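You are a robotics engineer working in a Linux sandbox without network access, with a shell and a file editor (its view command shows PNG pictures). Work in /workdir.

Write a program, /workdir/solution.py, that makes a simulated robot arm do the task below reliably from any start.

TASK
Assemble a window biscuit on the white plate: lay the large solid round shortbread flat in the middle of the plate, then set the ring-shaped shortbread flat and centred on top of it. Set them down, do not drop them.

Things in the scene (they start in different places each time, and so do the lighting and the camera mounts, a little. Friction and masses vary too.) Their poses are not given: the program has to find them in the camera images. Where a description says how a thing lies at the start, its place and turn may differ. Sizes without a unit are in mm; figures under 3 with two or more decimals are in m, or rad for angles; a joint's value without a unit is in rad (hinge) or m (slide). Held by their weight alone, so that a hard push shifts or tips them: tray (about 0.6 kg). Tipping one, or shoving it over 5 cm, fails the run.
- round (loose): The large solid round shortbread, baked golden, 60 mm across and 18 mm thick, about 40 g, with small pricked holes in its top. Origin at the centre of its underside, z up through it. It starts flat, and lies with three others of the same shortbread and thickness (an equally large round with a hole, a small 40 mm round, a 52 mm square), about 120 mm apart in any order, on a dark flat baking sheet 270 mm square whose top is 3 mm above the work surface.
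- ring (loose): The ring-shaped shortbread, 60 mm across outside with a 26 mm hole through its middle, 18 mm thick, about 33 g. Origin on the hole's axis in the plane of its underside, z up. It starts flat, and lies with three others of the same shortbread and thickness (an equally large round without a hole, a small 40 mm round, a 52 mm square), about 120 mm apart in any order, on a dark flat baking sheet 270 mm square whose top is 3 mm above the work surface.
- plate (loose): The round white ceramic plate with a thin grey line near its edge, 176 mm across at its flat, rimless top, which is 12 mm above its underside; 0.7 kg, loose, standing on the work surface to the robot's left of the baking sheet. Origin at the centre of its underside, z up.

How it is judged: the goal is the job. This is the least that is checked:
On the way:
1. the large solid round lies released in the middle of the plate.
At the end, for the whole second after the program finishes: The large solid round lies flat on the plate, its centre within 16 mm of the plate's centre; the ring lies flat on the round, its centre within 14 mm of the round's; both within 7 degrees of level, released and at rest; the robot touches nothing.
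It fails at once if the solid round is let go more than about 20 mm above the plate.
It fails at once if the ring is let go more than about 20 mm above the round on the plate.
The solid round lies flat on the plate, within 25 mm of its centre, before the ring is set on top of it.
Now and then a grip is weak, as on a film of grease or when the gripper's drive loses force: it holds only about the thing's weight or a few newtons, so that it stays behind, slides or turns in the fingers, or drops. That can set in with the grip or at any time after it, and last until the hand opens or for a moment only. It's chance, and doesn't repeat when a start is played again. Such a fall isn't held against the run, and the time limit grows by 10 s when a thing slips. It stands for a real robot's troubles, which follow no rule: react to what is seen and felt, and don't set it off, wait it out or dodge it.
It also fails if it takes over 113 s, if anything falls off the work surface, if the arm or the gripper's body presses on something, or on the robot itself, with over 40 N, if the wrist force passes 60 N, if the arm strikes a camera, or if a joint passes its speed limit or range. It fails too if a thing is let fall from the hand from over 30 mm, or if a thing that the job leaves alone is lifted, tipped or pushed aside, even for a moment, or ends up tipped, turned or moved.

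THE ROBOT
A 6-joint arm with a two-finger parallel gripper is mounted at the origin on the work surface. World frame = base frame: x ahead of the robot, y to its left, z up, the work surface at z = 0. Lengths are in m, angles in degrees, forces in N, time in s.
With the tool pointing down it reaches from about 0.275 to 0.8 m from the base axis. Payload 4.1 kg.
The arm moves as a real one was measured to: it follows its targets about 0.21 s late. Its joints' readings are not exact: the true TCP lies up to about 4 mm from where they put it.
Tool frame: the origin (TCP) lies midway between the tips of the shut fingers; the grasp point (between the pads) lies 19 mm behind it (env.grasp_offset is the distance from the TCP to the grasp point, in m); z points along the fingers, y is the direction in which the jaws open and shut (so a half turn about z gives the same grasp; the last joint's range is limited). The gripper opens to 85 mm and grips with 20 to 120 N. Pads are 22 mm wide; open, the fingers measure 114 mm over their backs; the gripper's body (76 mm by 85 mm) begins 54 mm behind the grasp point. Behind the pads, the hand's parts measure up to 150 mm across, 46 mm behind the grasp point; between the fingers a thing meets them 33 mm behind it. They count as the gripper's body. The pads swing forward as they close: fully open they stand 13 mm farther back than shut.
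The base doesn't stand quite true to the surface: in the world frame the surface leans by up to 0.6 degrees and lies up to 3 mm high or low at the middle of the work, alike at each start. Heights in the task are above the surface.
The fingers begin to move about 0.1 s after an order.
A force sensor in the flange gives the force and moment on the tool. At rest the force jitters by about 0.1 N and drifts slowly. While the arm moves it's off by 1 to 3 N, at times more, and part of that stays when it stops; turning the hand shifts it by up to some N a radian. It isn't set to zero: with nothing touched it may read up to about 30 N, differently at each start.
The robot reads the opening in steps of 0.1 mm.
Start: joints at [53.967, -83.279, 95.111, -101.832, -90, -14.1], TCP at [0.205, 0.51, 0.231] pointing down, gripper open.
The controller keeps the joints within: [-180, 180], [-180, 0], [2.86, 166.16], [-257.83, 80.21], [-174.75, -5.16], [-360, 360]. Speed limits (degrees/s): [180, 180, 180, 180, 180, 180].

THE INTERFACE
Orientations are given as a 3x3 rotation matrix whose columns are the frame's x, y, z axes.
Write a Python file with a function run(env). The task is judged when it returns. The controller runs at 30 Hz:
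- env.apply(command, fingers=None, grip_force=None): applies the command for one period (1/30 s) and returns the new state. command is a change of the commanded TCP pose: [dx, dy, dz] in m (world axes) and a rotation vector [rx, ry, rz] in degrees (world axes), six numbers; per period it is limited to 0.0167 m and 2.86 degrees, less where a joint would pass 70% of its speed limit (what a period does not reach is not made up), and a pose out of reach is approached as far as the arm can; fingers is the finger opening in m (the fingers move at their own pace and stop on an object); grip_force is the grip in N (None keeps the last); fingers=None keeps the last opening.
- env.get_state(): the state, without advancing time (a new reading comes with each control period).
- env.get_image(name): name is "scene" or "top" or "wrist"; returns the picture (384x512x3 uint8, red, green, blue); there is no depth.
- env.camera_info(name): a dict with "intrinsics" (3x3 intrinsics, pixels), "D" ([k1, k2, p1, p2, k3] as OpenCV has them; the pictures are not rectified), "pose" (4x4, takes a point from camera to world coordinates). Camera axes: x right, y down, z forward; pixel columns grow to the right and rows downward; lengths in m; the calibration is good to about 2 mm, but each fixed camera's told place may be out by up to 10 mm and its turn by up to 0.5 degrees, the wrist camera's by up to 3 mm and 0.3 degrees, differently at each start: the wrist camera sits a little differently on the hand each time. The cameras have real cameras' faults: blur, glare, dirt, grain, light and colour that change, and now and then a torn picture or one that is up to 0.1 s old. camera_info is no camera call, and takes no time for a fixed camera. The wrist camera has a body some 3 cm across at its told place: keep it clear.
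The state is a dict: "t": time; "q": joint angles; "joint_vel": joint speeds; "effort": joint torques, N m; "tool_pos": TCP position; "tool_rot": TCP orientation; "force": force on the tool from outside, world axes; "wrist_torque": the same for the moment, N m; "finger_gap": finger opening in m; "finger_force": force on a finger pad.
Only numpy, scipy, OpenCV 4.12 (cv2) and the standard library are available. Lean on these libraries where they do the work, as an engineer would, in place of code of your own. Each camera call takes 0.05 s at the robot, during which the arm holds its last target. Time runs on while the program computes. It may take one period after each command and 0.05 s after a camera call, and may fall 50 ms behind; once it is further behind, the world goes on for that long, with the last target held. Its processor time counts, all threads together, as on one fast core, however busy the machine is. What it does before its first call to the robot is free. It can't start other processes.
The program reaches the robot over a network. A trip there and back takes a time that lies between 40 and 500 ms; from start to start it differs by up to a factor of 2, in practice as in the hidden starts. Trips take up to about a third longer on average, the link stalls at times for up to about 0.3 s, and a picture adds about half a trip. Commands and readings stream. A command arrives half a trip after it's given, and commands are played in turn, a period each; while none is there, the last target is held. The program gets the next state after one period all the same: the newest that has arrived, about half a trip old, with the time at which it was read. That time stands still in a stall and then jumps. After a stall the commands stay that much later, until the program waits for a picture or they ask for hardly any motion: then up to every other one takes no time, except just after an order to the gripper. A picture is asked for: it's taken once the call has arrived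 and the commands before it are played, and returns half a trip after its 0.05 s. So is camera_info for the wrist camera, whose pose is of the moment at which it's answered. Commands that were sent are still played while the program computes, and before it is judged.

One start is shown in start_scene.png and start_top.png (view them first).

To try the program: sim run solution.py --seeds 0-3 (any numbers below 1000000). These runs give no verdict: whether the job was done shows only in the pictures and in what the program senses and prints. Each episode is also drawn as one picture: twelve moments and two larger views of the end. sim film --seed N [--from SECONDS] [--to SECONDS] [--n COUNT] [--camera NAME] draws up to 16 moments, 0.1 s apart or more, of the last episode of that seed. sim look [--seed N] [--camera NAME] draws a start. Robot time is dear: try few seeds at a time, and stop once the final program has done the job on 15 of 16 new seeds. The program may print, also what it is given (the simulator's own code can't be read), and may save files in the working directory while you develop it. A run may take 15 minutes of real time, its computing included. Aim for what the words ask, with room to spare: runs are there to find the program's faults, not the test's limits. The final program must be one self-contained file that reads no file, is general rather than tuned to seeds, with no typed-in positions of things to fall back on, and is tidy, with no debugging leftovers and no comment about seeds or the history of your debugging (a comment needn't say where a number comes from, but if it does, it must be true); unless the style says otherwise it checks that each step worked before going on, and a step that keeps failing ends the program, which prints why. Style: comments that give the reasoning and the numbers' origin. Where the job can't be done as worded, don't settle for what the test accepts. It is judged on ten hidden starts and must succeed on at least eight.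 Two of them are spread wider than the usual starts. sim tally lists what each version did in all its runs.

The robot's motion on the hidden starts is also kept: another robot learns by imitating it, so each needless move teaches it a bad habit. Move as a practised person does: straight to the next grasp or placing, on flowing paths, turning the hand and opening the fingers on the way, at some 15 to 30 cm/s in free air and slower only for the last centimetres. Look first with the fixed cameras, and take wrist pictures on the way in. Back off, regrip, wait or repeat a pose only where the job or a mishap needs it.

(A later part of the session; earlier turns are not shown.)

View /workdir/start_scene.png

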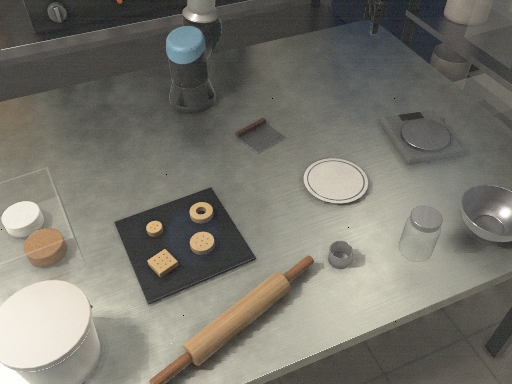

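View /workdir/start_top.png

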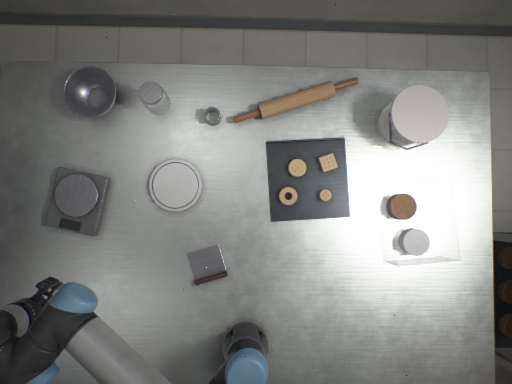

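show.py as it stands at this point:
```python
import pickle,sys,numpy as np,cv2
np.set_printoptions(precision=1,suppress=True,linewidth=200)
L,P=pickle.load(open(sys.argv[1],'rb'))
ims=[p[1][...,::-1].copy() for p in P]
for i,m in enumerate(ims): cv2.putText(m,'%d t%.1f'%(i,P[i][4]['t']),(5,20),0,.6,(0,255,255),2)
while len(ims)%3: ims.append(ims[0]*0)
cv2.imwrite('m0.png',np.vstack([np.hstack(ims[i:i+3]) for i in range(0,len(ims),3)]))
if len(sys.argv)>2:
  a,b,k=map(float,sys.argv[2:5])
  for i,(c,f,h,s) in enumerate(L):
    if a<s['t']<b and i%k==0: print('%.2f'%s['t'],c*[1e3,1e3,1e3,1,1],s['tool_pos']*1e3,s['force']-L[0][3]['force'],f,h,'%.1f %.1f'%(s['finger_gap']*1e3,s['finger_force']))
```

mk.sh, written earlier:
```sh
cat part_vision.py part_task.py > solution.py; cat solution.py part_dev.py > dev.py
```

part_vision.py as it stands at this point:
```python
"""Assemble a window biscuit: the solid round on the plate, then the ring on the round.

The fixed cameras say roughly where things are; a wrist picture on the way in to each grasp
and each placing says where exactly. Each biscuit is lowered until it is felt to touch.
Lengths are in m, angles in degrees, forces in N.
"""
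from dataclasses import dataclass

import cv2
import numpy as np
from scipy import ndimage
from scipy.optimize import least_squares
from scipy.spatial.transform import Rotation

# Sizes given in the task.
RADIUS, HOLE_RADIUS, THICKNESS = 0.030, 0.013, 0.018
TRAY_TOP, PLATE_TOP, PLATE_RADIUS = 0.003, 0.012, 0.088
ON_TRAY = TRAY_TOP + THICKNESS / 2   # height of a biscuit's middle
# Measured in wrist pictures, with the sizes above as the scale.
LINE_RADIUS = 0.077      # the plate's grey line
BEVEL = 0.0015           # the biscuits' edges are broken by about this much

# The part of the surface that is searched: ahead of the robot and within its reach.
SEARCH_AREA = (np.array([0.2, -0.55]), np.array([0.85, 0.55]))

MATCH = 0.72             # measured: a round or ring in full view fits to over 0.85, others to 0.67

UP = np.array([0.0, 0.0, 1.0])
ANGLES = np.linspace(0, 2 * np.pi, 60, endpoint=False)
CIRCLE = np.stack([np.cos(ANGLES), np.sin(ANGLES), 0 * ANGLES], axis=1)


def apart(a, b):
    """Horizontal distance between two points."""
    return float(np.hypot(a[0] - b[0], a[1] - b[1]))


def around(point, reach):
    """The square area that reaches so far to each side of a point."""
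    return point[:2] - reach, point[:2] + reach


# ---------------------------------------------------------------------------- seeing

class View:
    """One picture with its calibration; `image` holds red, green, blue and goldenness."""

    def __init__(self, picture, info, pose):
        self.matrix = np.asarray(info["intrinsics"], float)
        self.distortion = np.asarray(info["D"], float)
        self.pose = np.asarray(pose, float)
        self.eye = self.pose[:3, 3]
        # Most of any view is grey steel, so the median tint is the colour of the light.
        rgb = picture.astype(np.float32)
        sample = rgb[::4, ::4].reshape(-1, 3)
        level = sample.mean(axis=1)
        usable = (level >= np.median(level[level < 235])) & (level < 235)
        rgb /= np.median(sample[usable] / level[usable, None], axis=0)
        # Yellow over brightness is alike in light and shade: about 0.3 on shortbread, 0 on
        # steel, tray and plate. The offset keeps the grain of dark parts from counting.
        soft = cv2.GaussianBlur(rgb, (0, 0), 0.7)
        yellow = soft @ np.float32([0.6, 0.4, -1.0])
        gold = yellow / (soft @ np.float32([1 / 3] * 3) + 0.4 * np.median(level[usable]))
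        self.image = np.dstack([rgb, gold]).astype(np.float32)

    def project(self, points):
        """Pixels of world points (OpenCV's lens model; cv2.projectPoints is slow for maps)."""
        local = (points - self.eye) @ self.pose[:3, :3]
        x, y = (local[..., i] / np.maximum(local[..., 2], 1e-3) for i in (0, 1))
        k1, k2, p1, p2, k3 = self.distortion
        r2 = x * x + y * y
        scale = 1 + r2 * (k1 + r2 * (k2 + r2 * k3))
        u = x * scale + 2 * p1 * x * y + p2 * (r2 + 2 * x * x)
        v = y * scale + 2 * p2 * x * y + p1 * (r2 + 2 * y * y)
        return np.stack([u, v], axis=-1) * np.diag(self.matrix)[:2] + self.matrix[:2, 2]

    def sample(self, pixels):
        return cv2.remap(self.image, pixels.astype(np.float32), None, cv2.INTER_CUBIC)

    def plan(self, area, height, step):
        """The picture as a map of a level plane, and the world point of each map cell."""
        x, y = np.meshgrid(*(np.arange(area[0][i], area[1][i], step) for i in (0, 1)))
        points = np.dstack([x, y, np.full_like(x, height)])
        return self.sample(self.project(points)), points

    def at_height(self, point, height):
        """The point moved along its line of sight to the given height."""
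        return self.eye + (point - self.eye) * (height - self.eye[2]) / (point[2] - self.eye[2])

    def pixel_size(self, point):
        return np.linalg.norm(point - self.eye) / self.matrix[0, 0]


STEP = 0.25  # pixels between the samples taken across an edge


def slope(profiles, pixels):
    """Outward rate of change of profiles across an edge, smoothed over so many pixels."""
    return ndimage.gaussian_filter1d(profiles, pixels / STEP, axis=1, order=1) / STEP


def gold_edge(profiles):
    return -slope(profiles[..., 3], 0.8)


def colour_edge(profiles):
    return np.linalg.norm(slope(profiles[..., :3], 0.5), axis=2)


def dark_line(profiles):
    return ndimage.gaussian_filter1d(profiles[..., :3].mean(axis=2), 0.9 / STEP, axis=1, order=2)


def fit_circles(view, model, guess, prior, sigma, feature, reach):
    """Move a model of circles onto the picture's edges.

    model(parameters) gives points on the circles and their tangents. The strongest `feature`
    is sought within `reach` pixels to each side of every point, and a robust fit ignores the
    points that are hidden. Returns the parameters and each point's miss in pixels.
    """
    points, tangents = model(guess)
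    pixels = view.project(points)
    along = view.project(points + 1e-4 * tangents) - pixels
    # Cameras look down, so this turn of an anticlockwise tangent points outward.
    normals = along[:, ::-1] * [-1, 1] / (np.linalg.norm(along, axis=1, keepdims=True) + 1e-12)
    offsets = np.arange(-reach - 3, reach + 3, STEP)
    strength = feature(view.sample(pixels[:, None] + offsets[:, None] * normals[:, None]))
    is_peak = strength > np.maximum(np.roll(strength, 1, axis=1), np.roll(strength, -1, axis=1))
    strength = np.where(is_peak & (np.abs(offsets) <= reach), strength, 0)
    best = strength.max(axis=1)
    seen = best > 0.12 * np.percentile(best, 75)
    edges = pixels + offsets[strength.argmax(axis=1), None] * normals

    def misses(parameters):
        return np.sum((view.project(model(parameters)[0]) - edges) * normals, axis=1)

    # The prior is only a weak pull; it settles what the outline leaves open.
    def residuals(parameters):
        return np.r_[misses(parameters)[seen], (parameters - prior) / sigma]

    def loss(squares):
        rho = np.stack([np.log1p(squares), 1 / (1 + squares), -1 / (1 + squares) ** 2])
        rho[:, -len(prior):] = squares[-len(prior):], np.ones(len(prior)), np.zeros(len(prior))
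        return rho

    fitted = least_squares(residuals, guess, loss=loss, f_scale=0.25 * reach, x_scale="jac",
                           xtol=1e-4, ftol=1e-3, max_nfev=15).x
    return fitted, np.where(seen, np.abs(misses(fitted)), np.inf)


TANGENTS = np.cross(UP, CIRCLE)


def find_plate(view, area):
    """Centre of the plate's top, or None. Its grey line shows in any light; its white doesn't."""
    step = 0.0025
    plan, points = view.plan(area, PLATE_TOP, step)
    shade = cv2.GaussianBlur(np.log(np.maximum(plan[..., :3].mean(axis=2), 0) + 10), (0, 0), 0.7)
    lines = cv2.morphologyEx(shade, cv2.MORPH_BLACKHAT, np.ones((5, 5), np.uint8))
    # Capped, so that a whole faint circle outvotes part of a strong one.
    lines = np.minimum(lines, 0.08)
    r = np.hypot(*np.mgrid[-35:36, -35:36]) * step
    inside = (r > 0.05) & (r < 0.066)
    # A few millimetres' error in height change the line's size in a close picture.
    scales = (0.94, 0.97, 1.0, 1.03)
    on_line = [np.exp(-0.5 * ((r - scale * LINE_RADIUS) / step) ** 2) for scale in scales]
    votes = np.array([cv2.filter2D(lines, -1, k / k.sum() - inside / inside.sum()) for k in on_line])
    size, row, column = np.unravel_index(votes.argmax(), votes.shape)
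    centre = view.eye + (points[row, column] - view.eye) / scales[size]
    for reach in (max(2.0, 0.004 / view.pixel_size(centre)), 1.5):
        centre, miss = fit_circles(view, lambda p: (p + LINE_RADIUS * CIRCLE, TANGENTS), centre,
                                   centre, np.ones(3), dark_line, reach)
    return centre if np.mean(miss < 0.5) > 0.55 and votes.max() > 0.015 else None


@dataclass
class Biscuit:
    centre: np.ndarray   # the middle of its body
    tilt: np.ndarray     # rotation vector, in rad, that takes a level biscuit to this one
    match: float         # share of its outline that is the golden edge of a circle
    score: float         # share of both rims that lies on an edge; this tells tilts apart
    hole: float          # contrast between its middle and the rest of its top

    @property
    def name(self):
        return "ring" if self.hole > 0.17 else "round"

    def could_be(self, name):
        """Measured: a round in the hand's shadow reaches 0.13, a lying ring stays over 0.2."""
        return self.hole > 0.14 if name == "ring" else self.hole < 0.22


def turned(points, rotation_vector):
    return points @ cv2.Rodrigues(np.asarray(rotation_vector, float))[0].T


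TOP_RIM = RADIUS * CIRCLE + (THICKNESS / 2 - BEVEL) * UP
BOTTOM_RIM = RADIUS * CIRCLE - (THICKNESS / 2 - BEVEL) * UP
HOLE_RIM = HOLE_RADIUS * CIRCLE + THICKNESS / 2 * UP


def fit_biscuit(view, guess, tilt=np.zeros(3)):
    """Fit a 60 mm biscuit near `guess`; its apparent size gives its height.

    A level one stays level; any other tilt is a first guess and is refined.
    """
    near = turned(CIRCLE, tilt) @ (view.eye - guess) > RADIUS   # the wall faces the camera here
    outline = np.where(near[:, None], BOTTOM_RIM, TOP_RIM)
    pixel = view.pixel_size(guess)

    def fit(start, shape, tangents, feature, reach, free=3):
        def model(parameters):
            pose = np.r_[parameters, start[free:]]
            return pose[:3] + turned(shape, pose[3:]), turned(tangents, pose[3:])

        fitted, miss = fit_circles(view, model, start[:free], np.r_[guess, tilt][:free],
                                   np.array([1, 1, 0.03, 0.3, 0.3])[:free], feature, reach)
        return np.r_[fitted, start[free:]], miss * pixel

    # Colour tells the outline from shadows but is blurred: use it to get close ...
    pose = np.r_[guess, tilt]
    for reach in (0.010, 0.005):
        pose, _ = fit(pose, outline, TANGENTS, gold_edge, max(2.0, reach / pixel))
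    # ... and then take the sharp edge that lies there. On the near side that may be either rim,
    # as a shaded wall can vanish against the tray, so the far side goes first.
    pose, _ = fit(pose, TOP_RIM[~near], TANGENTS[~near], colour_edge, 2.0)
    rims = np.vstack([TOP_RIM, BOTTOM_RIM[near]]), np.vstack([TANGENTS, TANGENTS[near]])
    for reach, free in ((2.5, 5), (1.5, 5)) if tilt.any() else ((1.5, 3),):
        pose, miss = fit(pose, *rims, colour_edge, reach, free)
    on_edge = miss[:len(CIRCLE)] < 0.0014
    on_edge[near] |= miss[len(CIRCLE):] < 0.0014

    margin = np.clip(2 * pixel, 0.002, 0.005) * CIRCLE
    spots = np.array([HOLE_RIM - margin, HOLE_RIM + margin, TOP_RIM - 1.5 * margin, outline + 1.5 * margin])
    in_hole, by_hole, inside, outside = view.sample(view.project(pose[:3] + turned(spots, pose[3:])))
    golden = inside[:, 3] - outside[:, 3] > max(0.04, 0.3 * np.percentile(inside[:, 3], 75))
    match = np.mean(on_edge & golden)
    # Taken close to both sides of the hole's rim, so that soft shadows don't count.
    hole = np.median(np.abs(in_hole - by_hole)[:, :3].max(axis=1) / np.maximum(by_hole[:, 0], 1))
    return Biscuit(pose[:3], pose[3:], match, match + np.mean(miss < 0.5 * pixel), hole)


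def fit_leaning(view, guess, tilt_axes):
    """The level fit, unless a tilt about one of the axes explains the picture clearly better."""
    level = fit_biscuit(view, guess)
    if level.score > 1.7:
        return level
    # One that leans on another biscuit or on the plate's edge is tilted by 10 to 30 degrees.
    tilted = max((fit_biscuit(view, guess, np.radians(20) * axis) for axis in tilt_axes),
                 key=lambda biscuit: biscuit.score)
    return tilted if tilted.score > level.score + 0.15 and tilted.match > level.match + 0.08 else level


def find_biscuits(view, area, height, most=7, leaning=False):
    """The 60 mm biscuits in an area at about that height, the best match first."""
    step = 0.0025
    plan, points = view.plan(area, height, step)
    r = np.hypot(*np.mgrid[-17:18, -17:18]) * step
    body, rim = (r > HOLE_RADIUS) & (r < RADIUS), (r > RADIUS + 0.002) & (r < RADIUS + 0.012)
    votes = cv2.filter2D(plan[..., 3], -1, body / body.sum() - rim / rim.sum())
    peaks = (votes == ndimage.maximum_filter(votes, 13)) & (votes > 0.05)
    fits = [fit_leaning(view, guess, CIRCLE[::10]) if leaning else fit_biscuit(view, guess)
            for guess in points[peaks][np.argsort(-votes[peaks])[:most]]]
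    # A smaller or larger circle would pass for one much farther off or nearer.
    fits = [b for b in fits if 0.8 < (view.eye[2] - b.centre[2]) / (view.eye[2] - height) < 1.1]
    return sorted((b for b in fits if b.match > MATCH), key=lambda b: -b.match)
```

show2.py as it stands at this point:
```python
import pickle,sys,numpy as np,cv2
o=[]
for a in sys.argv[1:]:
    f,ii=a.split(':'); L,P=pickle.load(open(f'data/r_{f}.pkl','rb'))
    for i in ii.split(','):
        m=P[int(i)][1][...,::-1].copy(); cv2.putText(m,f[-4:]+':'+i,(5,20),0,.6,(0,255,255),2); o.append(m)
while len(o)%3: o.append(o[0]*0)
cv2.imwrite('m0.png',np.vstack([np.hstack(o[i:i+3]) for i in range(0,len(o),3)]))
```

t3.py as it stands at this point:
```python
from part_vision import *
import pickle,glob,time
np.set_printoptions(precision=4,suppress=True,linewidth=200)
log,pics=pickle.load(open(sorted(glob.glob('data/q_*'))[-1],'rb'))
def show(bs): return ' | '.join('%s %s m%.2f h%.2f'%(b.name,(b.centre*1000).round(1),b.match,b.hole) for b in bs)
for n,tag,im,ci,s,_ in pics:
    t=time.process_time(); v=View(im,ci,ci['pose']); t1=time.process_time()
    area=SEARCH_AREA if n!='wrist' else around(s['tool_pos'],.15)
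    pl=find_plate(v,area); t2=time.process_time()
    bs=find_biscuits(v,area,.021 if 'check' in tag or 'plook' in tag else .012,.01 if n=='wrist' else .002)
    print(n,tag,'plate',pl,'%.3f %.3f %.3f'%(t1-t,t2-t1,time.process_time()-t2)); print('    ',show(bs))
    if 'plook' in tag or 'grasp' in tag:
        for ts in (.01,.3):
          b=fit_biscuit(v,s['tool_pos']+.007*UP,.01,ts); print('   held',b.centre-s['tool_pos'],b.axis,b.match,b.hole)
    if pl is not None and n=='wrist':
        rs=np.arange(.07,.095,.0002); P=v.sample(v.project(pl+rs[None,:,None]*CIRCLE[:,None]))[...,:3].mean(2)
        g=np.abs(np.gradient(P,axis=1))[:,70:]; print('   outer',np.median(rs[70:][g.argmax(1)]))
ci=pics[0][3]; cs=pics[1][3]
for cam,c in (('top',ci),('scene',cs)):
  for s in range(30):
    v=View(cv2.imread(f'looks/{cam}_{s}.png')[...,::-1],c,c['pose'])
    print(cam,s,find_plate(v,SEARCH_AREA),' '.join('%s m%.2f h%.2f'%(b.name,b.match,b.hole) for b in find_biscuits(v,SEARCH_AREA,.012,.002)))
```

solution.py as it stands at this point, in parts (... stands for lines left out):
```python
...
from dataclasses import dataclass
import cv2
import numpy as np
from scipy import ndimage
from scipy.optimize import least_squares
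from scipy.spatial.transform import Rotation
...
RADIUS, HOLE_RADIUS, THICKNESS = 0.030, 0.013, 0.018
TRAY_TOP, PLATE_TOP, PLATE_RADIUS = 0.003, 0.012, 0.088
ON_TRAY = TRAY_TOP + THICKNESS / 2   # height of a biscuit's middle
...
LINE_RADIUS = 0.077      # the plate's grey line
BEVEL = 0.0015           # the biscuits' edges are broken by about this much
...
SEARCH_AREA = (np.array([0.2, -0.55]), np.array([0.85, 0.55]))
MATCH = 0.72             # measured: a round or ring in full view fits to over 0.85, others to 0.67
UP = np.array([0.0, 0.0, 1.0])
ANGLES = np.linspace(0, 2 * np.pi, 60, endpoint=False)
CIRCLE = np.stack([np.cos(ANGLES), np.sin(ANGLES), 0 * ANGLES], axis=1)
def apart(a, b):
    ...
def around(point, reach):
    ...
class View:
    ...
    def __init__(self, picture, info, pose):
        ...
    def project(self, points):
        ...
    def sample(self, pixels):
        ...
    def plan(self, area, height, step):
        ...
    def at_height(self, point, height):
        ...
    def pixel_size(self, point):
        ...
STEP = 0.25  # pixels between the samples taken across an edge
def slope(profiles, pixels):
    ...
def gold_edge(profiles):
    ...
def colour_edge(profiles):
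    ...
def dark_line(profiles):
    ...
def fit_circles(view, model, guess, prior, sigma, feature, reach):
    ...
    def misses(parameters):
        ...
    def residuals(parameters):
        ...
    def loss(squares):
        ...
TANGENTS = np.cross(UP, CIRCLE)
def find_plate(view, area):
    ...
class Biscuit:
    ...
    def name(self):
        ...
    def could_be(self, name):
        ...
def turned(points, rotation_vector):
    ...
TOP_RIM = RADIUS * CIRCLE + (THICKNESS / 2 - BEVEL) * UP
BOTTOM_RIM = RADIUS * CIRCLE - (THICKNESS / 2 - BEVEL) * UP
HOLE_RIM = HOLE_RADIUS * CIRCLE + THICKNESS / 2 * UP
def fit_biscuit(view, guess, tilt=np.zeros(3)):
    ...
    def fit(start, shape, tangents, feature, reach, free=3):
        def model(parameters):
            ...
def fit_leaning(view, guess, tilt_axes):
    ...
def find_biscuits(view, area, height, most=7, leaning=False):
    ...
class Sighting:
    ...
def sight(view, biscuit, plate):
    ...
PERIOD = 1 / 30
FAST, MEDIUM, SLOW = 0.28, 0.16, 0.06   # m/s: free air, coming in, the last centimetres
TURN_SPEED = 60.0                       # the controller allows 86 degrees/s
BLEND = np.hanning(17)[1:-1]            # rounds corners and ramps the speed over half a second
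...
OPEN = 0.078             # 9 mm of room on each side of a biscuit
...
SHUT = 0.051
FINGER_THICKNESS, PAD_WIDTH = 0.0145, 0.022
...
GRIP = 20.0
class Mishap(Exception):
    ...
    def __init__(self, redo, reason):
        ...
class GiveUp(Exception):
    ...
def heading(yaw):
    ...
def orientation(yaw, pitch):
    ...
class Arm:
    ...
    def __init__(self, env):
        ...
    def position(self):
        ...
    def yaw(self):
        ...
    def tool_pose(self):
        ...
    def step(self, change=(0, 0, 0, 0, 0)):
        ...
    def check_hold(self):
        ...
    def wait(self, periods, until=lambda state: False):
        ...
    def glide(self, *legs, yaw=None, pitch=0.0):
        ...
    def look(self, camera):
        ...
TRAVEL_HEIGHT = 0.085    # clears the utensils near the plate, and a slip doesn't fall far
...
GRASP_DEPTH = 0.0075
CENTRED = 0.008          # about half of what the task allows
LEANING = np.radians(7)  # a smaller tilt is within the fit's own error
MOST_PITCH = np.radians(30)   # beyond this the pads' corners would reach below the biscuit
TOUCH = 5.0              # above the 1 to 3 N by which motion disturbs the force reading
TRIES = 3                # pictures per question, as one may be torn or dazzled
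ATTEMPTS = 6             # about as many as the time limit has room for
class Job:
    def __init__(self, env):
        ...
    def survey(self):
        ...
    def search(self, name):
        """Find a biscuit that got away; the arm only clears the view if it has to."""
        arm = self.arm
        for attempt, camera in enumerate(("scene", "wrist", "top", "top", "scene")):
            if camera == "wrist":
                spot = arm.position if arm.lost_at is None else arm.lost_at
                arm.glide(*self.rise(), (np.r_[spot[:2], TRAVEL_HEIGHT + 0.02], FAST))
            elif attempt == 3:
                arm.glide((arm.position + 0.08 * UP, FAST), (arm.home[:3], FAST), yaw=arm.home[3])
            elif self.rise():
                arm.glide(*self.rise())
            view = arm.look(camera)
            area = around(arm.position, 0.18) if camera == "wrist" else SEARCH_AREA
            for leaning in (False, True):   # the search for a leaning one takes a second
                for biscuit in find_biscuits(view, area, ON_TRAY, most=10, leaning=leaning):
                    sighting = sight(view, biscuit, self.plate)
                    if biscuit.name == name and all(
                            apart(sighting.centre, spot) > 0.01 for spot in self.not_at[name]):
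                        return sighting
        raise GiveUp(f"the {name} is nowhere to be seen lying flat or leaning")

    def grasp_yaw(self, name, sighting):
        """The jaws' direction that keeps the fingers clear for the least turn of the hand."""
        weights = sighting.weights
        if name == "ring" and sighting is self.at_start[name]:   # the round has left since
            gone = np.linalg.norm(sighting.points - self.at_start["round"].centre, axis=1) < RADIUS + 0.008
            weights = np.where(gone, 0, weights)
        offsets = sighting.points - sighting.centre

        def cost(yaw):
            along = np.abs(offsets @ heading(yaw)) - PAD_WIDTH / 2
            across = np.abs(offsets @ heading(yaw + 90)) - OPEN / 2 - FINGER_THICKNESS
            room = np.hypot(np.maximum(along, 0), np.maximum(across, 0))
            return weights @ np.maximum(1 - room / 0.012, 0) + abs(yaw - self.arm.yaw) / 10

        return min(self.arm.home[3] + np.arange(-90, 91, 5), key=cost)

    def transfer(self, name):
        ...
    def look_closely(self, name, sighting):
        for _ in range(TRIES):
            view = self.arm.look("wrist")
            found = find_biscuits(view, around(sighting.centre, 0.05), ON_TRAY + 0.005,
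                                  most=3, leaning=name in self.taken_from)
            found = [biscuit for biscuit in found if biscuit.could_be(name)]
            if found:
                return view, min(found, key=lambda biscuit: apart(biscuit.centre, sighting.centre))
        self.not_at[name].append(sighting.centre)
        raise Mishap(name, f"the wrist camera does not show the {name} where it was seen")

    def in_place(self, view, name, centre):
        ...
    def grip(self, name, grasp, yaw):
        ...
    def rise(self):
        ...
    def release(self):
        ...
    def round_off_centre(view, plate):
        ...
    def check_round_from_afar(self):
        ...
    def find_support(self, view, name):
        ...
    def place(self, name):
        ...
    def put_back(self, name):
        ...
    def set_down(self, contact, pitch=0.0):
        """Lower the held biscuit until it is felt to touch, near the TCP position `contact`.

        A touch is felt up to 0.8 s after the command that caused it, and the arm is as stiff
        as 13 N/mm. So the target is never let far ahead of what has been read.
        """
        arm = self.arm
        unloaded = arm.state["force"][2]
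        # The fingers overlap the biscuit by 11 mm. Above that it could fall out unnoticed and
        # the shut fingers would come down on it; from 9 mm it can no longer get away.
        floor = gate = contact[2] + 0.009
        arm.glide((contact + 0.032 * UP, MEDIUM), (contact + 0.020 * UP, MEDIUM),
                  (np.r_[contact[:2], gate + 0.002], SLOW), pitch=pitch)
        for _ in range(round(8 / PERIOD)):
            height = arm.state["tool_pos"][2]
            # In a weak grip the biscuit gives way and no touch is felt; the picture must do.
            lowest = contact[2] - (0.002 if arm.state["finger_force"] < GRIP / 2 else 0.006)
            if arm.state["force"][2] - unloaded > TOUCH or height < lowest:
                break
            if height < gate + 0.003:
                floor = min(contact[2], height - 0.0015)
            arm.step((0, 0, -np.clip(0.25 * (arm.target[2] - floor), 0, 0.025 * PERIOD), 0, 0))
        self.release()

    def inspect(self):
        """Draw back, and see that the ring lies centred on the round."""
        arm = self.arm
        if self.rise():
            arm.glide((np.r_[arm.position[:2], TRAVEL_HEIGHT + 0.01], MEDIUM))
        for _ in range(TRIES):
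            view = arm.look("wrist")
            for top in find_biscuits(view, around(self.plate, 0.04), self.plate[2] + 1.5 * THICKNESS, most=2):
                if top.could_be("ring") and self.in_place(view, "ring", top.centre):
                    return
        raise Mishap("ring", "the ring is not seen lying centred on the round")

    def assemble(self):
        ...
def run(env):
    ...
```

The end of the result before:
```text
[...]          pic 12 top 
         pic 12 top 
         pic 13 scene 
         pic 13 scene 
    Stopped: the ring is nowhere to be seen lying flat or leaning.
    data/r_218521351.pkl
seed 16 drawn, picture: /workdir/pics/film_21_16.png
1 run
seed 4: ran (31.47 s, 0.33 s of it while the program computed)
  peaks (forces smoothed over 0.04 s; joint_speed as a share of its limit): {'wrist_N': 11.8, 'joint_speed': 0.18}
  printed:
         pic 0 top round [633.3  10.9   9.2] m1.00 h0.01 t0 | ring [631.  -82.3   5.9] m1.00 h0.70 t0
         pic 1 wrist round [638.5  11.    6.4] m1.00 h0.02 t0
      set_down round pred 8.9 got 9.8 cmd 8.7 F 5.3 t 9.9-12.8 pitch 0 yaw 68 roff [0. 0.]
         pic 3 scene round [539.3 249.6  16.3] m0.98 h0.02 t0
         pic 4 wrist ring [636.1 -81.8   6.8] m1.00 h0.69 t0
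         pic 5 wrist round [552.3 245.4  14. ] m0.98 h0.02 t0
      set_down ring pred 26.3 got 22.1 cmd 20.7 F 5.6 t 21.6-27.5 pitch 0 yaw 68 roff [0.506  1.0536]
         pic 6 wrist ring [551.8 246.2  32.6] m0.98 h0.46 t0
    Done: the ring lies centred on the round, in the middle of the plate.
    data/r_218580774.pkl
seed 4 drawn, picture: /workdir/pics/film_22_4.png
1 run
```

```bash
cd /workdir; python3 show2.py 218521351:0,9,10,12 218580774:4,5; python3 - <<'E'
import cv2,numpy as np
m=cv2.imread('/workdir/m0.png'); 
import pickle
L,P=pickle.load(open('/workdir/data/r_218521351.pkl','rb'))
z=[cv2.resize(P[10][1][90:260,140:330,::-1],(512,458),interpolation=cv2.INTER_CUBIC),cv2.resize(P[0][1][160:260,200:320,::-1],(512,458),interpolation=cv2.INTER_CUBIC)]
L,P=pickle.load(open('/workdir/data/r_218580774.pkl','rb'))
z.append(cv2.resize(P[5][1][160:300,140:296,::-1],(512,458),interpolation=cv2.INTER_CUBIC))
cv2.imwrite('/workdir/m1.png',np.vstack([m,np.hstack(z)]))
E
python3 show.py data/r_218580774.pkl 18.3 28 8
```

View /workdir/m1.png

```text
18.41 [636.1 -81.8   1.9  68.1   0. ] [636.  -81.8   2.5] [ 0.7 -0.1  0.4] 0.051 None 78.0 0.0
18.71 [636.1 -81.8   2.5  68.1   0. ] [636.2 -81.9   2.2] [0.7 0.1 3.2] 0.051 ring 57.9 21.8
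18.97 [636.1 -81.8  30.9  68.1   0. ] [636.2 -81.8   2. ] [0.9 0.1 1.3] 0.051 ring 58.1 11.5
19.23 [630.6 -66.3  75.   68.1   0. ] [636.1 -81.8   2.1] [ 0.7  0.6 -0.3] 0.051 ring 58.1 11.2
19.49 [607.6  -1.8  81.4  68.1   0. ] [635.9 -81.8  11.3] [ 0.7  0.3 -1.3] 0.051 ring 58.1 11.2
19.75 [582.3  69.3  82.7  68.1   0. ] [635.5 -79.4  49.1] [ 0.1 -0.1 -0.7] 0.051 ring 58.1 11.2
20.03 [557.1 140.4  83.9  68.1   0. ] [622.3 -41.3  77. ] [ 1.8 -0.1  0.3] 0.051 ring 58.1 11.2
20.29 [537.3 196.   84.9  68.1   0. ] [599.7  23.2  81.6] [ 1.1 -0.3  0.4] 0.051 ring 58.1 11.2
20.57 [534.9 202.6  85.   68.1   0. ] [573.1  98.4  83.2] [ 0.7 -0.9 -0.2] 0.051 ring 58.1 11.2
20.83 [534.9 202.6  85.   68.1   0. ] [549.6 164.   84.4] [ 0.3  1.  -0.5] 0.051 ring 58.1 11.2
21.87 [536.3 205.7  83.   68.1   0. ] [534.9 202.6  85. ] [ 0.6  0.7 -0. ] 0.051 ring 58.1 11.2
22.17 [547.2 231.2  65.7  68.1   0. ] [534.9 202.6  85. ] [ 0.6  0.7 -0. ] 0.051 ring 58.1 11.2
22.43 [552.9 244.7  42.4  68.1   0. ] [535.2 203.2  84.6] [ 0.8  0.9 -0. ] 0.051 ring 58.1 11.2
22.71 [553.  244.8  37.3  68.1   0. ] [540.9 216.1  76.4] [ 0.6 -0.7  0.6] 0.051 ring 58.1 11.2
22.98 [553.  244.8  35.5  68.1   0. ] [550.2 238.   55.4] [ 0.8  0.4 -0.1] 0.051 ring 58.1 11.2
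23.24 [553.  244.8  35.3  68.1   0. ] [552.6 244.1  40.2] [0.3 0.4 0.4] 0.051 ring 58.1 11.2
23.50 [553.  244.8  31.1  68.1   0. ] [552.9 244.7  36.5] [0.2 0.8 0.2] 0.051 ring 58.1 11.2
23.78 [553.  244.8  26.8  68.1   0. ] [552.9 244.8  35.4] [ 0.2  0.5 -0.4] 0.051 ring 58.1 11.3
24.01 [553.  244.8  26.3  68.1   0. ] [553.  244.8  34.3] [0.  0.9 0.1] 0.051 ring 58.1 11.4
24.32 [553.  244.8  26.3  68.1   0. ] [552.9 244.8  28.6] [0.5 0.7 0.1] 0.051 ring 58.1 11.4
24.57 [553.  244.8  25.7  68.1   0. ] [553.  244.8  26.8] [-0.3  0.9  1.1] 0.051 ring 58.1 11.6
24.85 [553.  244.8  25.1  68.1   0. ] [553.  244.8  26.4] [0.5 1.3 1.4] 0.051 ring 58.1 11.8
25.12 [553.  244.8  24.9  68.1   0. ] [553.  244.8  26.2] [0.4 1.  1.1] 0.051 ring 58.1 11.9
25.36 [553.  244.8  24.3  68.1   0. ] [553.  244.8  25.5] [-0.1  0.8  1.5] 0.051 ring 58.1 12.2
25.65 [553.  244.8  23.8  68.1   0. ] [553.  244.8  25.1] [0.4 0.3 1.2] 0.051 ring 58.1 11.4
25.91 [553.  244.8  23.4  68.1   0. ] [553.  244.8  24.7] [0.4 0.9 1.4] 0.051 ring 58.1 11.4
26.15 [553.  244.8  22.9  68.1   0. ] [553.  244.8  24.2] [0.8 1.1 1.8] 0.051 ring 58.1 11.4
26.45 [553.  244.8  22.4  68.1   0. ] [553.  244.8  23.7] [0.2 0.8 1. ] 0.051 ring 58.1 11.4
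26.71 [553.  244.8  22.   68.1   0. ] [553.  244.8  23.3] [0.4 1.2 1.2] 0.051 ring 58.1 11.4
26.96 [553.  244.8  21.5  68.1   0. ] [553.  244.8  22.8] [0.  1.2 1.3] 0.051 ring 58.1 11.4
27.25 [553.  244.8  21.1  68.1   0. ] [553.  244.8  22.3] [0.4 1.3 2.5] 0.051 ring 58.1 11.4
27.51 [553.  244.8  20.7  68.1   0. ] [553.1 244.9  22.1] [-0.   1.3  4.6] 0.051 ring 58.3 11.5
27.77 [553.  244.8  20.7  68.1   0. ] [553.4 244.9  21.9] [-0.4  0.8  8.4] 0.078 None 58.3 11.5
```

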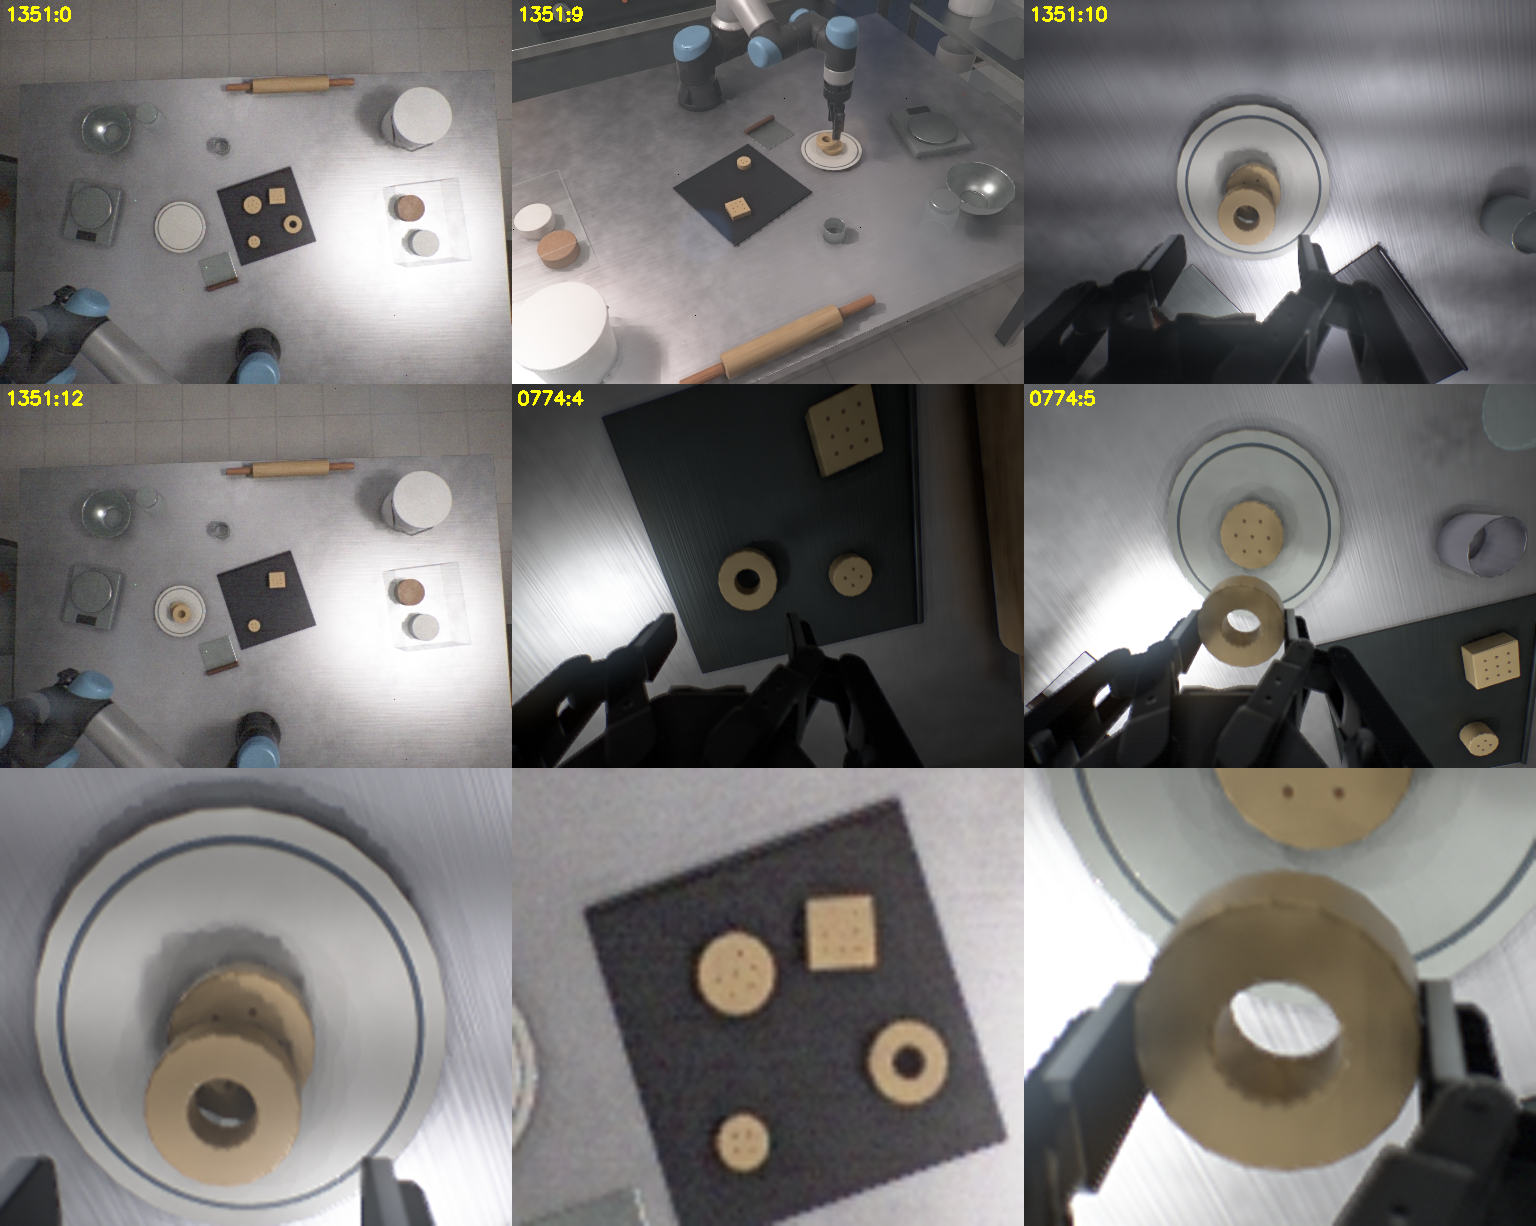

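```bash
cd /workdir; cat > t6.py <<'E'
import part_vision as pv
from part_vision import *
import pickle
np.set_printoptions(precision=1,suppress=True,linewidth=220)
L,P=pickle.load(open('data/r_218521351.pkl','rb')); c,im,info,pose,st=P[0]; v=View(im,info,pose)
fc=pv.fit_circles
def f(*a):
    r=fc(*a); print(a[5].__name__,r[0]*1e3,len(r[1]),r[1]); return r
pv.fit_circles=f
print(find_biscuits(v,around(np.array([.484,0]),.03),.012,most=1))
E
python3 t6.py
```

```text
gold_edge [480.1   1.5 121. ] 60 [0.4 0.2 0.  0.3 0.5 0.2 0.1 0.3 0.3 0.6 0.6 0.6 0.9 0.6 0.6 0.4 0.4 0.6 0.6 0.4 0.4 0.3 0.1 0.1 0.3 0.5 0.5 0.5 0.2 0.1 0.1 0.1 0.1 0.3 0.6 0.3 0.  0.  0.2 0.5 0.4 0.4 0.4 0.4 0.2 0.2 0.4 0.4 0.4 0.4 0.5 0.2 0.2 0.3
 0.3 0.3 0.3 0.6 0.6 0.4]
gold_edge [480.4   0.8 107.3] 60 [0.7 0.4 0.2 0.  0.  0.  0.3 0.5 0.8 0.8 1.1 1.1 1.3 1.1 0.8 0.8 0.8 0.8 0.8 0.8 0.8 0.5 0.5 0.2 0.5 0.7 0.9 0.6 0.4 0.1 0.1 0.1 0.3 0.5 0.5 0.2 0.  0.2 0.2 0.4 0.4 0.4 0.4 0.4 0.2 0.2 0.2 0.4 0.4 0.4 0.5 0.2 0.2 0.3
 0.3 0.3 0.3 0.6 0.6 0.6]
colour_edge [476.9   0.3 107.2] 45 [0.6 0.6 0.4 0.1 0.3 0.6 0.3 0.2 0.1 0.3 0.  0.1 0.2 0.3 0.5 0.6 0.7 0.8 0.7 1.  1.2 1.3 1.4 1.5 1.8 1.7 1.4 1.3 1.4 1.3 0.9 0.8 0.9 0.6 0.5 0.3 0.2 0.1 0.  0.  0.1 0.1 0.3 0.6 0.6]
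colour_edge [483.6   1.2  13.5] 75 [0.2 0.4 0.2 0.1 0.  0.2 0.  0.1 0.1 0.  0.  0.1 0.  0.2 0.1 0.2 0.1 0.  0.1 0.  0.2 0.  0.2 inf inf inf inf inf 2.3 2.6 2.3 1.9 inf inf 2.1 inf inf 2.  1.9 2.3 0.  0.1 0.1 0.  0.1 0.2 0.1 0.  0.1 0.2 0.1 0.2 0.  0.1
 0.  0.  0.1 0.2 0.3 0.2 inf inf inf inf 2.2 2.5 2.3 1.8 inf inf 2.1 inf inf 1.9 2.1]
[]
```

```bash
cd /workdir; python3 - <<'E'
def rep(a,b):
    global s
    assert s.count(a)==1,(s.count(a),a); s=s.replace(a,b)
s=open('part_vision.py').read()
rep('''    # Colour tells the outline from shadows but is blurred: use it to get close ...
''','''    # Colour tells the outline from shadows but is blurred, from afar too much to give the size.
    # Use it to get close ...
''')
rep("gold_edge, max(2.0, reach / pixel))","gold_edge, max(2.0, reach / pixel),\n                      free=3 if pixel < 0.002 else 2)")
rep("xtol=1e-4, ftol=1e-3, max_nfev=15","xtol=1e-6, ftol=1e-4, max_nfev=15")
rep('''    spots = np.array([HOLE_RIM - margin, HOLE_RIM + margin, TOP_RIM - 1.5 * margin, outline + 1.5 * margin])
''','''    spots = np.array([HOLE_RIM - margin, HOLE_RIM + margin,
                      TOP_RIM - 1.5 * margin, outline + 1.5 * margin])
''')
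a=s.index('def find_biscuits')
s=s[:a]+'''def find_biscuits(view, area, height, most=7, fallen=False):
    """The 60 mm biscuits in an area at about that height, the best match first.

    One that has `fallen` may also lean on something, or lie partly on another biscuit.
    """
    step = 0.0025
    r = np.hypot(*np.mgrid[-17:18, -17:18]) * step
    body, rim = (r > 0.7 * RADIUS) & (r < RADIUS), (r > RADIUS + 0.002) & (r < RADIUS + 0.010)
    fits = []
    for level in (height, height + 1.3 * THICKNESS) if fallen else (height,):
        plan, points = view.plan(area, level, step)
        votes = cv2.filter2D(plan[..., 3], -1, body / body.sum() - rim / rim.sum())
        peaks = (votes == ndimage.maximum_filter(votes, 11)) & (votes > 0.05)
        for guess in points[peaks][np.argsort(-votes[peaks])[:most]]:
            lean = fallen and level == height
            fits.append(fit_leaning(view, guess, CIRCLE[::10]) if lean else fit_biscuit(view, guess))

    def plausible(biscuit):
        # A smaller or larger circle would pass for one much farther off or nearer.
        distance_ratio = (view.eye[2] - biscuit.centre[2]) / (view.eye[2] - height)
        # Gold on gold has no golden edge, but a clear hole vouches for a ring on the round.
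        enough = 0.5 if fallen and biscuit.hole > 0.25 else MATCH
        return 0.8 < distance_ratio < 1.1 and biscuit.match > enough

    found = []
    for biscuit in sorted(filter(plausible, fits), key=lambda biscuit: -biscuit.score):
        if all(apart(view.at_height(biscuit.centre, other.centre[2]), other.centre) > 0.012
               for other in found):
            found.append(biscuit)
    return found
'''
open('part_vision.py','w').write(s)
s=open('part_task.py').read()
rep("for leaning in (False, True):   # the search for a leaning one takes a second","for fallen in (False, True):   # the wider search takes a second or two")
rep("leaning=leaning","fallen=fallen"); rep("leaning=name in","fallen=name in")
rep('''["finger_force"] < GRIP / 2 else 0.006''','''["finger_force"] < 0.8 * GRIP else 0.006''')
rep('''            gone = np.linalg.norm(sighting.points - self.at_start["round"].centre, axis=1) < RADIUS + 0.008
            weights = np.where(gone, 0, weights)''','''            distance = np.linalg.norm(sighting.points - self.at_start["round"].centre, axis=1)
            weights = np.where(distance < RADIUS + 0.008, 0, weights)''')
rep('''            for top in find_biscuits(view, around(self.plate, 0.04), self.plate[2] + 1.5 * THICKNESS, most=2):''','''            height = self.plate[2] + 1.5 * THICKNESS
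            for top in find_biscuits(view, around(self.plate, 0.04), height, most=2):''')
open('part_task.py','w').write(s)
E
sh mk.sh
cat > t7.py <<'E'
import part_vision as pv
from part_vision import *
import pickle,glob,sys,time
cv2.setNumThreads(1)
def d(b): return '%s(%.0f,%.0f,%.0f) m%.2f s%.2f h%.2f t%.0f'%(b.name,*(b.centre*1e3),b.match,b.score,b.hole,np.degrees(np.linalg.norm(b.tilt)))
for f,ii in (('218521351',(9,10,12,13)),('217852377',(7,8,10)),('218273691',(5,6,7)),('218267246',(7,8)),('217954944',(10,11,12)),('218359950',(9,10))):
    L,P=pickle.load(open(f'data/r_{f}.pkl','rb'))
    for i in ii:
        c,im,info,pose,st=P[i]; v=View(im,info,pose); t=time.process_time()
        print(f,i,c,' | '.join(map(d,find_biscuits(v,around(st['tool_pos'],.18) if c=='wrist' else SEARCH_AREA,.012,10,True))),'%.1fs'%(time.process_time()-t))
pv.MATCH=.5
for f in sorted(glob.glob('data/r_*')):
    L,P=pickle.load(open(f,'rb')); c,im,info,pose,st=P[0]; t=time.process_time()
    o=' '.join('%s %.2f/%.2f'%(b.name,b.match,b.score) for b in find_biscuits(View(im,info,pose),SEARCH_AREA,.012)); t=time.process_time()-t
    c,im,info,pose,st=P[1]
    print(o,'%.2fs'%t,'|| wrist',' '.join(map(d,find_biscuits(View(im,info,pose),around(st['tool_pos'],.05),.017,3))))
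log,pics=pickle.load(open(sorted(glob.glob('data/q_*'))[-1],'rb'))
for cam,c in (('top',pics[0][3]),('scene',pics[1][3])):
  for s in range(30):
    v=View(cv2.imread(f'looks/{cam}_{s}.png')[...,::-1],c,c['pose'])
    print(cam,s,find_plate(v,SEARCH_AREA) is not None,' '.join('%s %.2f'%(b.name,b.match) for b in find_biscuits(v,SEARCH_AREA,.012)))
E
python3 t7.py
```

```text
218521351 9 scene  1.4s
218521351 10 wrist ring(404,243,36) m0.68 s1.40 h0.51 t0 0.7s
218521351 12 top ring(404,235,48) m0.58 s1.22 h0.46 t0 0.9s
218521351 13 scene  1.4s
217852377 7 scene round(407,284,17) m0.75 s1.47 h0.04 t0 2.5s
217852377 8 wrist ring(420,235,26) m0.85 s1.54 h0.49 t20 | round(416,288,12) m0.85 s1.49 h0.04 t0 0.6s
217852377 10 top ring(410,230,43) m0.67 s1.28 h0.48 t0 2.0s
218273691 5 scene round(534,229,8) m0.82 s1.57 h0.02 t0 | ring(502,182,5) m0.52 s0.93 h0.45 t0 2.3s
218273691 6 wrist round(540,223,14) m0.88 s1.68 h0.01 t0 | ring(521,167,26) m0.88 s1.67 h0.31 t18 0.5s
218273691 7 wrist round(540,224,15) m0.88 s1.72 h0.01 t0 | ring(521,167,26) m0.87 s1.49 h0.29 t18 0.6s
218267246 7 wrist ring(483,46,28) m0.92 s1.66 h0.50 t20 | round(462,99,15) m0.87 s1.49 h0.04 t0 1.5s
218267246 8 wrist round(463,100,16) m0.87 s1.68 h0.05 t0 | ring(484,46,28) m0.93 s1.62 h0.48 t20 0.9s
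217954944 10 scene ring(609,127,5) m0.98 s1.87 h0.34 t14 | round(684,207,-1) m0.80 s1.61 h0.06 t0 2.9s
217954944 11 wrist round(682,206,16) m1.00 s1.77 h0.02 t0 | ring(601,132,14) m0.73 s1.23 h0.57 t17 0.5s
217954944 12 wrist round(684,207,13) m1.00 s1.81 h0.03 t0 | ring(601,131,12) m0.97 s1.42 h0.33 t0 0.3s
218359950 9 wrist round(563,344,14) m0.90 s1.71 h0.01 t0 | ring(512,307,18) m0.87 s1.65 h0.56 t0 1.0s
218359950 10 wrist round(565,346,14) m1.00 s1.82 h0.01 t0 | ring(513,309,17) m0.93 s1.66 h0.50 t0 0.4s
round 1.00/1.97 ring 0.93/1.74 0.21s || wrist round(562,-133,8) m1.00 s1.92 h0.01 t0
round 1.00/1.97 ring 1.00/1.87 0.13s || wrist round(523,-102,9) m0.90 s1.76 h0.06 t0
ring 1.00/1.98 round 1.00/1.88 0.10s || wrist round(481,-216,15) m0.93 s1.78 h0.00 t0 round(428,-148,20) m0.52 s0.82 h0.01 t0
ring 1.00/2.00 round 1.00/2.00 0.17s || wrist round(446,-19,10) m1.00 s1.70 h0.05 t0
ring 1.00/1.98 round 0.97/1.85 0.20s || wrist round(689,-100,8) m1.00 s1.89 h0.02 t0
ring 0.97/1.80 round 0.97/1.79 round 0.65/1.19 0.17s || wrist round(671,-211,12) m0.98 s1.76 h0.01 t0
round 1.00/2.00 ring 1.00/2.00 0.16s || wrist round(639,11,6) m1.00 s1.81 h0.02 t0
round 1.00/2.00 ring 1.00/1.87 0.13s || wrist round(502,-135,11) m1.00 s1.93 h0.01 t0
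round 0.98/1.89 ring 1.00/1.86 0.13s || wrist round(547,-206,9) m0.98 s1.79 h0.01 t0
ring 1.00/2.00 round 0.95/1.82 0.11s || wrist round(676,-162,9) m1.00 s1.93 h0.02 t0
ring 1.00/1.94 round 0.88/1.74 0.13s || wrist round(652,-268,8) m1.00 s1.92 h0.01 t0
ring 1.00/2.00 round 1.00/1.97 0.11s || wrist round(553,-160,9) m1.00 s1.76 h0.01 t0
ring 1.00/1.99 round 1.00/1.92 0.17s || wrist round(659,-34,9) m1.00 s1.85 h0.02 t0
ring 1.00/2.00 round 1.00/1.84 0.19s || wrist round(698,-145,9) m1.00 s1.82 h0.02 t0
round 1.00/2.00 ring 1.00/1.90 0.19s || wrist round(581,-42,9) m1.00 s1.93 h0.01 t0
ring 1.00/1.93 round 0.98/1.76 0.12s || wrist round(594,-233,11) m0.98 s1.83 h0.02 t0
round 1.00/2.00 ring 1.00/1.99 0.08s || wrist round(486,7,9) m1.00 s1.82 h0.03 t0
round 1.00/2.00 ring 1.00/2.00 0.18s || wrist round(639,11,6) m1.00 s1.84 h0.02 t0
top 0 True ring 1.00 round 1.00
top 1 True round 1.00 ring 1.00
top 2 True round 1.00 ring 0.97
top 3 True round 0.93 ring 0.90
top 4 True round 1.00 ring 1.00
top 5 True ring 1.00 round 0.98
top 6 True round 1.00 ring 1.00
top 7 True round 1.00 ring 1.00
top 8 True round 1.00 ring 1.00
top 9 True ring 1.00 round 0.97
top 10 True ring 1.00 round 0.88
top 11 True ring 1.00 round 1.00
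top 12 True ring 1.00 round 1.00
top 13 True round 1.00 ring 0.98
top 14 True ring 1.00 round 0.93
top 15 True ring 1.00 round 1.00
top 16 True round 1.00 ring 1.00
top 17 True ring 1.00 round 1.00
top 18 True ring 0.98 round 0.97
top 19 True ring 1.00 round 1.00
top 20 True ring 1.00 round 0.98
top 21 True ring 1.00 round 1.00
top 22 True ring 1.00 round 0.95
top 23 True ring 1.00 round 1.00 round 0.53
top 24 True round 1.00 ring 0.98
top 25 True ring 1.00 round 0.98
top 26 True round 1.00 ring 1.00
top 27 True ring 1.00 round 1.00
top 28 True round 1.00 ring 1.00
top 29 True ring 1.00 round 1.00
scene 0 True round 1.00 ring 1.00 round 0.52 round 0.53
scene 1 True round 1.00 ring 1.00 round 0.63
scene 2 True ring 1.00 round 1.00
scene 3 True ring 1.00 round 1.00
scene 4 True ring 1.00 round 1.00
scene 5 True ring 1.00 round 1.00 round 0.58
scene 6 True round 0.98 ring 0.98 round 0.65
scene 7 True round 1.00 ring 1.00
scene 8 True ring 1.00 round 1.00
scene 9 True ring 1.00 round 1.00
scene 10 True round 1.00 ring 1.00 round 0.62
scene 11 True ring 1.00 round 1.00
scene 12 True round 1.00 ring 1.00
scene 13 True ring 1.00 round 1.00
scene 14 True round 1.00 ring 0.98
scene 15 True ring 1.00 round 1.00 round 0.55
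scene 16 True round 1.00 ring 1.00
scene 17 True ring 1.00 round 1.00
scene 18 True round 1.00 ring 0.73 round 0.57
scene 19 True round 1.00 ring 1.00
scene 20 True ring 1.00 round 1.00
scene 21 True ring 1.00 round 1.00
scene 22 True round 1.00 ring 1.00
scene 23 True ring 1.00 round 1.00
scene 24 True ring 1.00 round 1.00 round 0.55
scene 25 True round 1.00 ring 1.00
scene 26 True round 0.98 ring 0.98
scene 27 True ring 0.88 round 0.77 round 0.53
scene 28 True round 1.00 ring 1.00
scene 29 True round 1.00 ring 1.00
```

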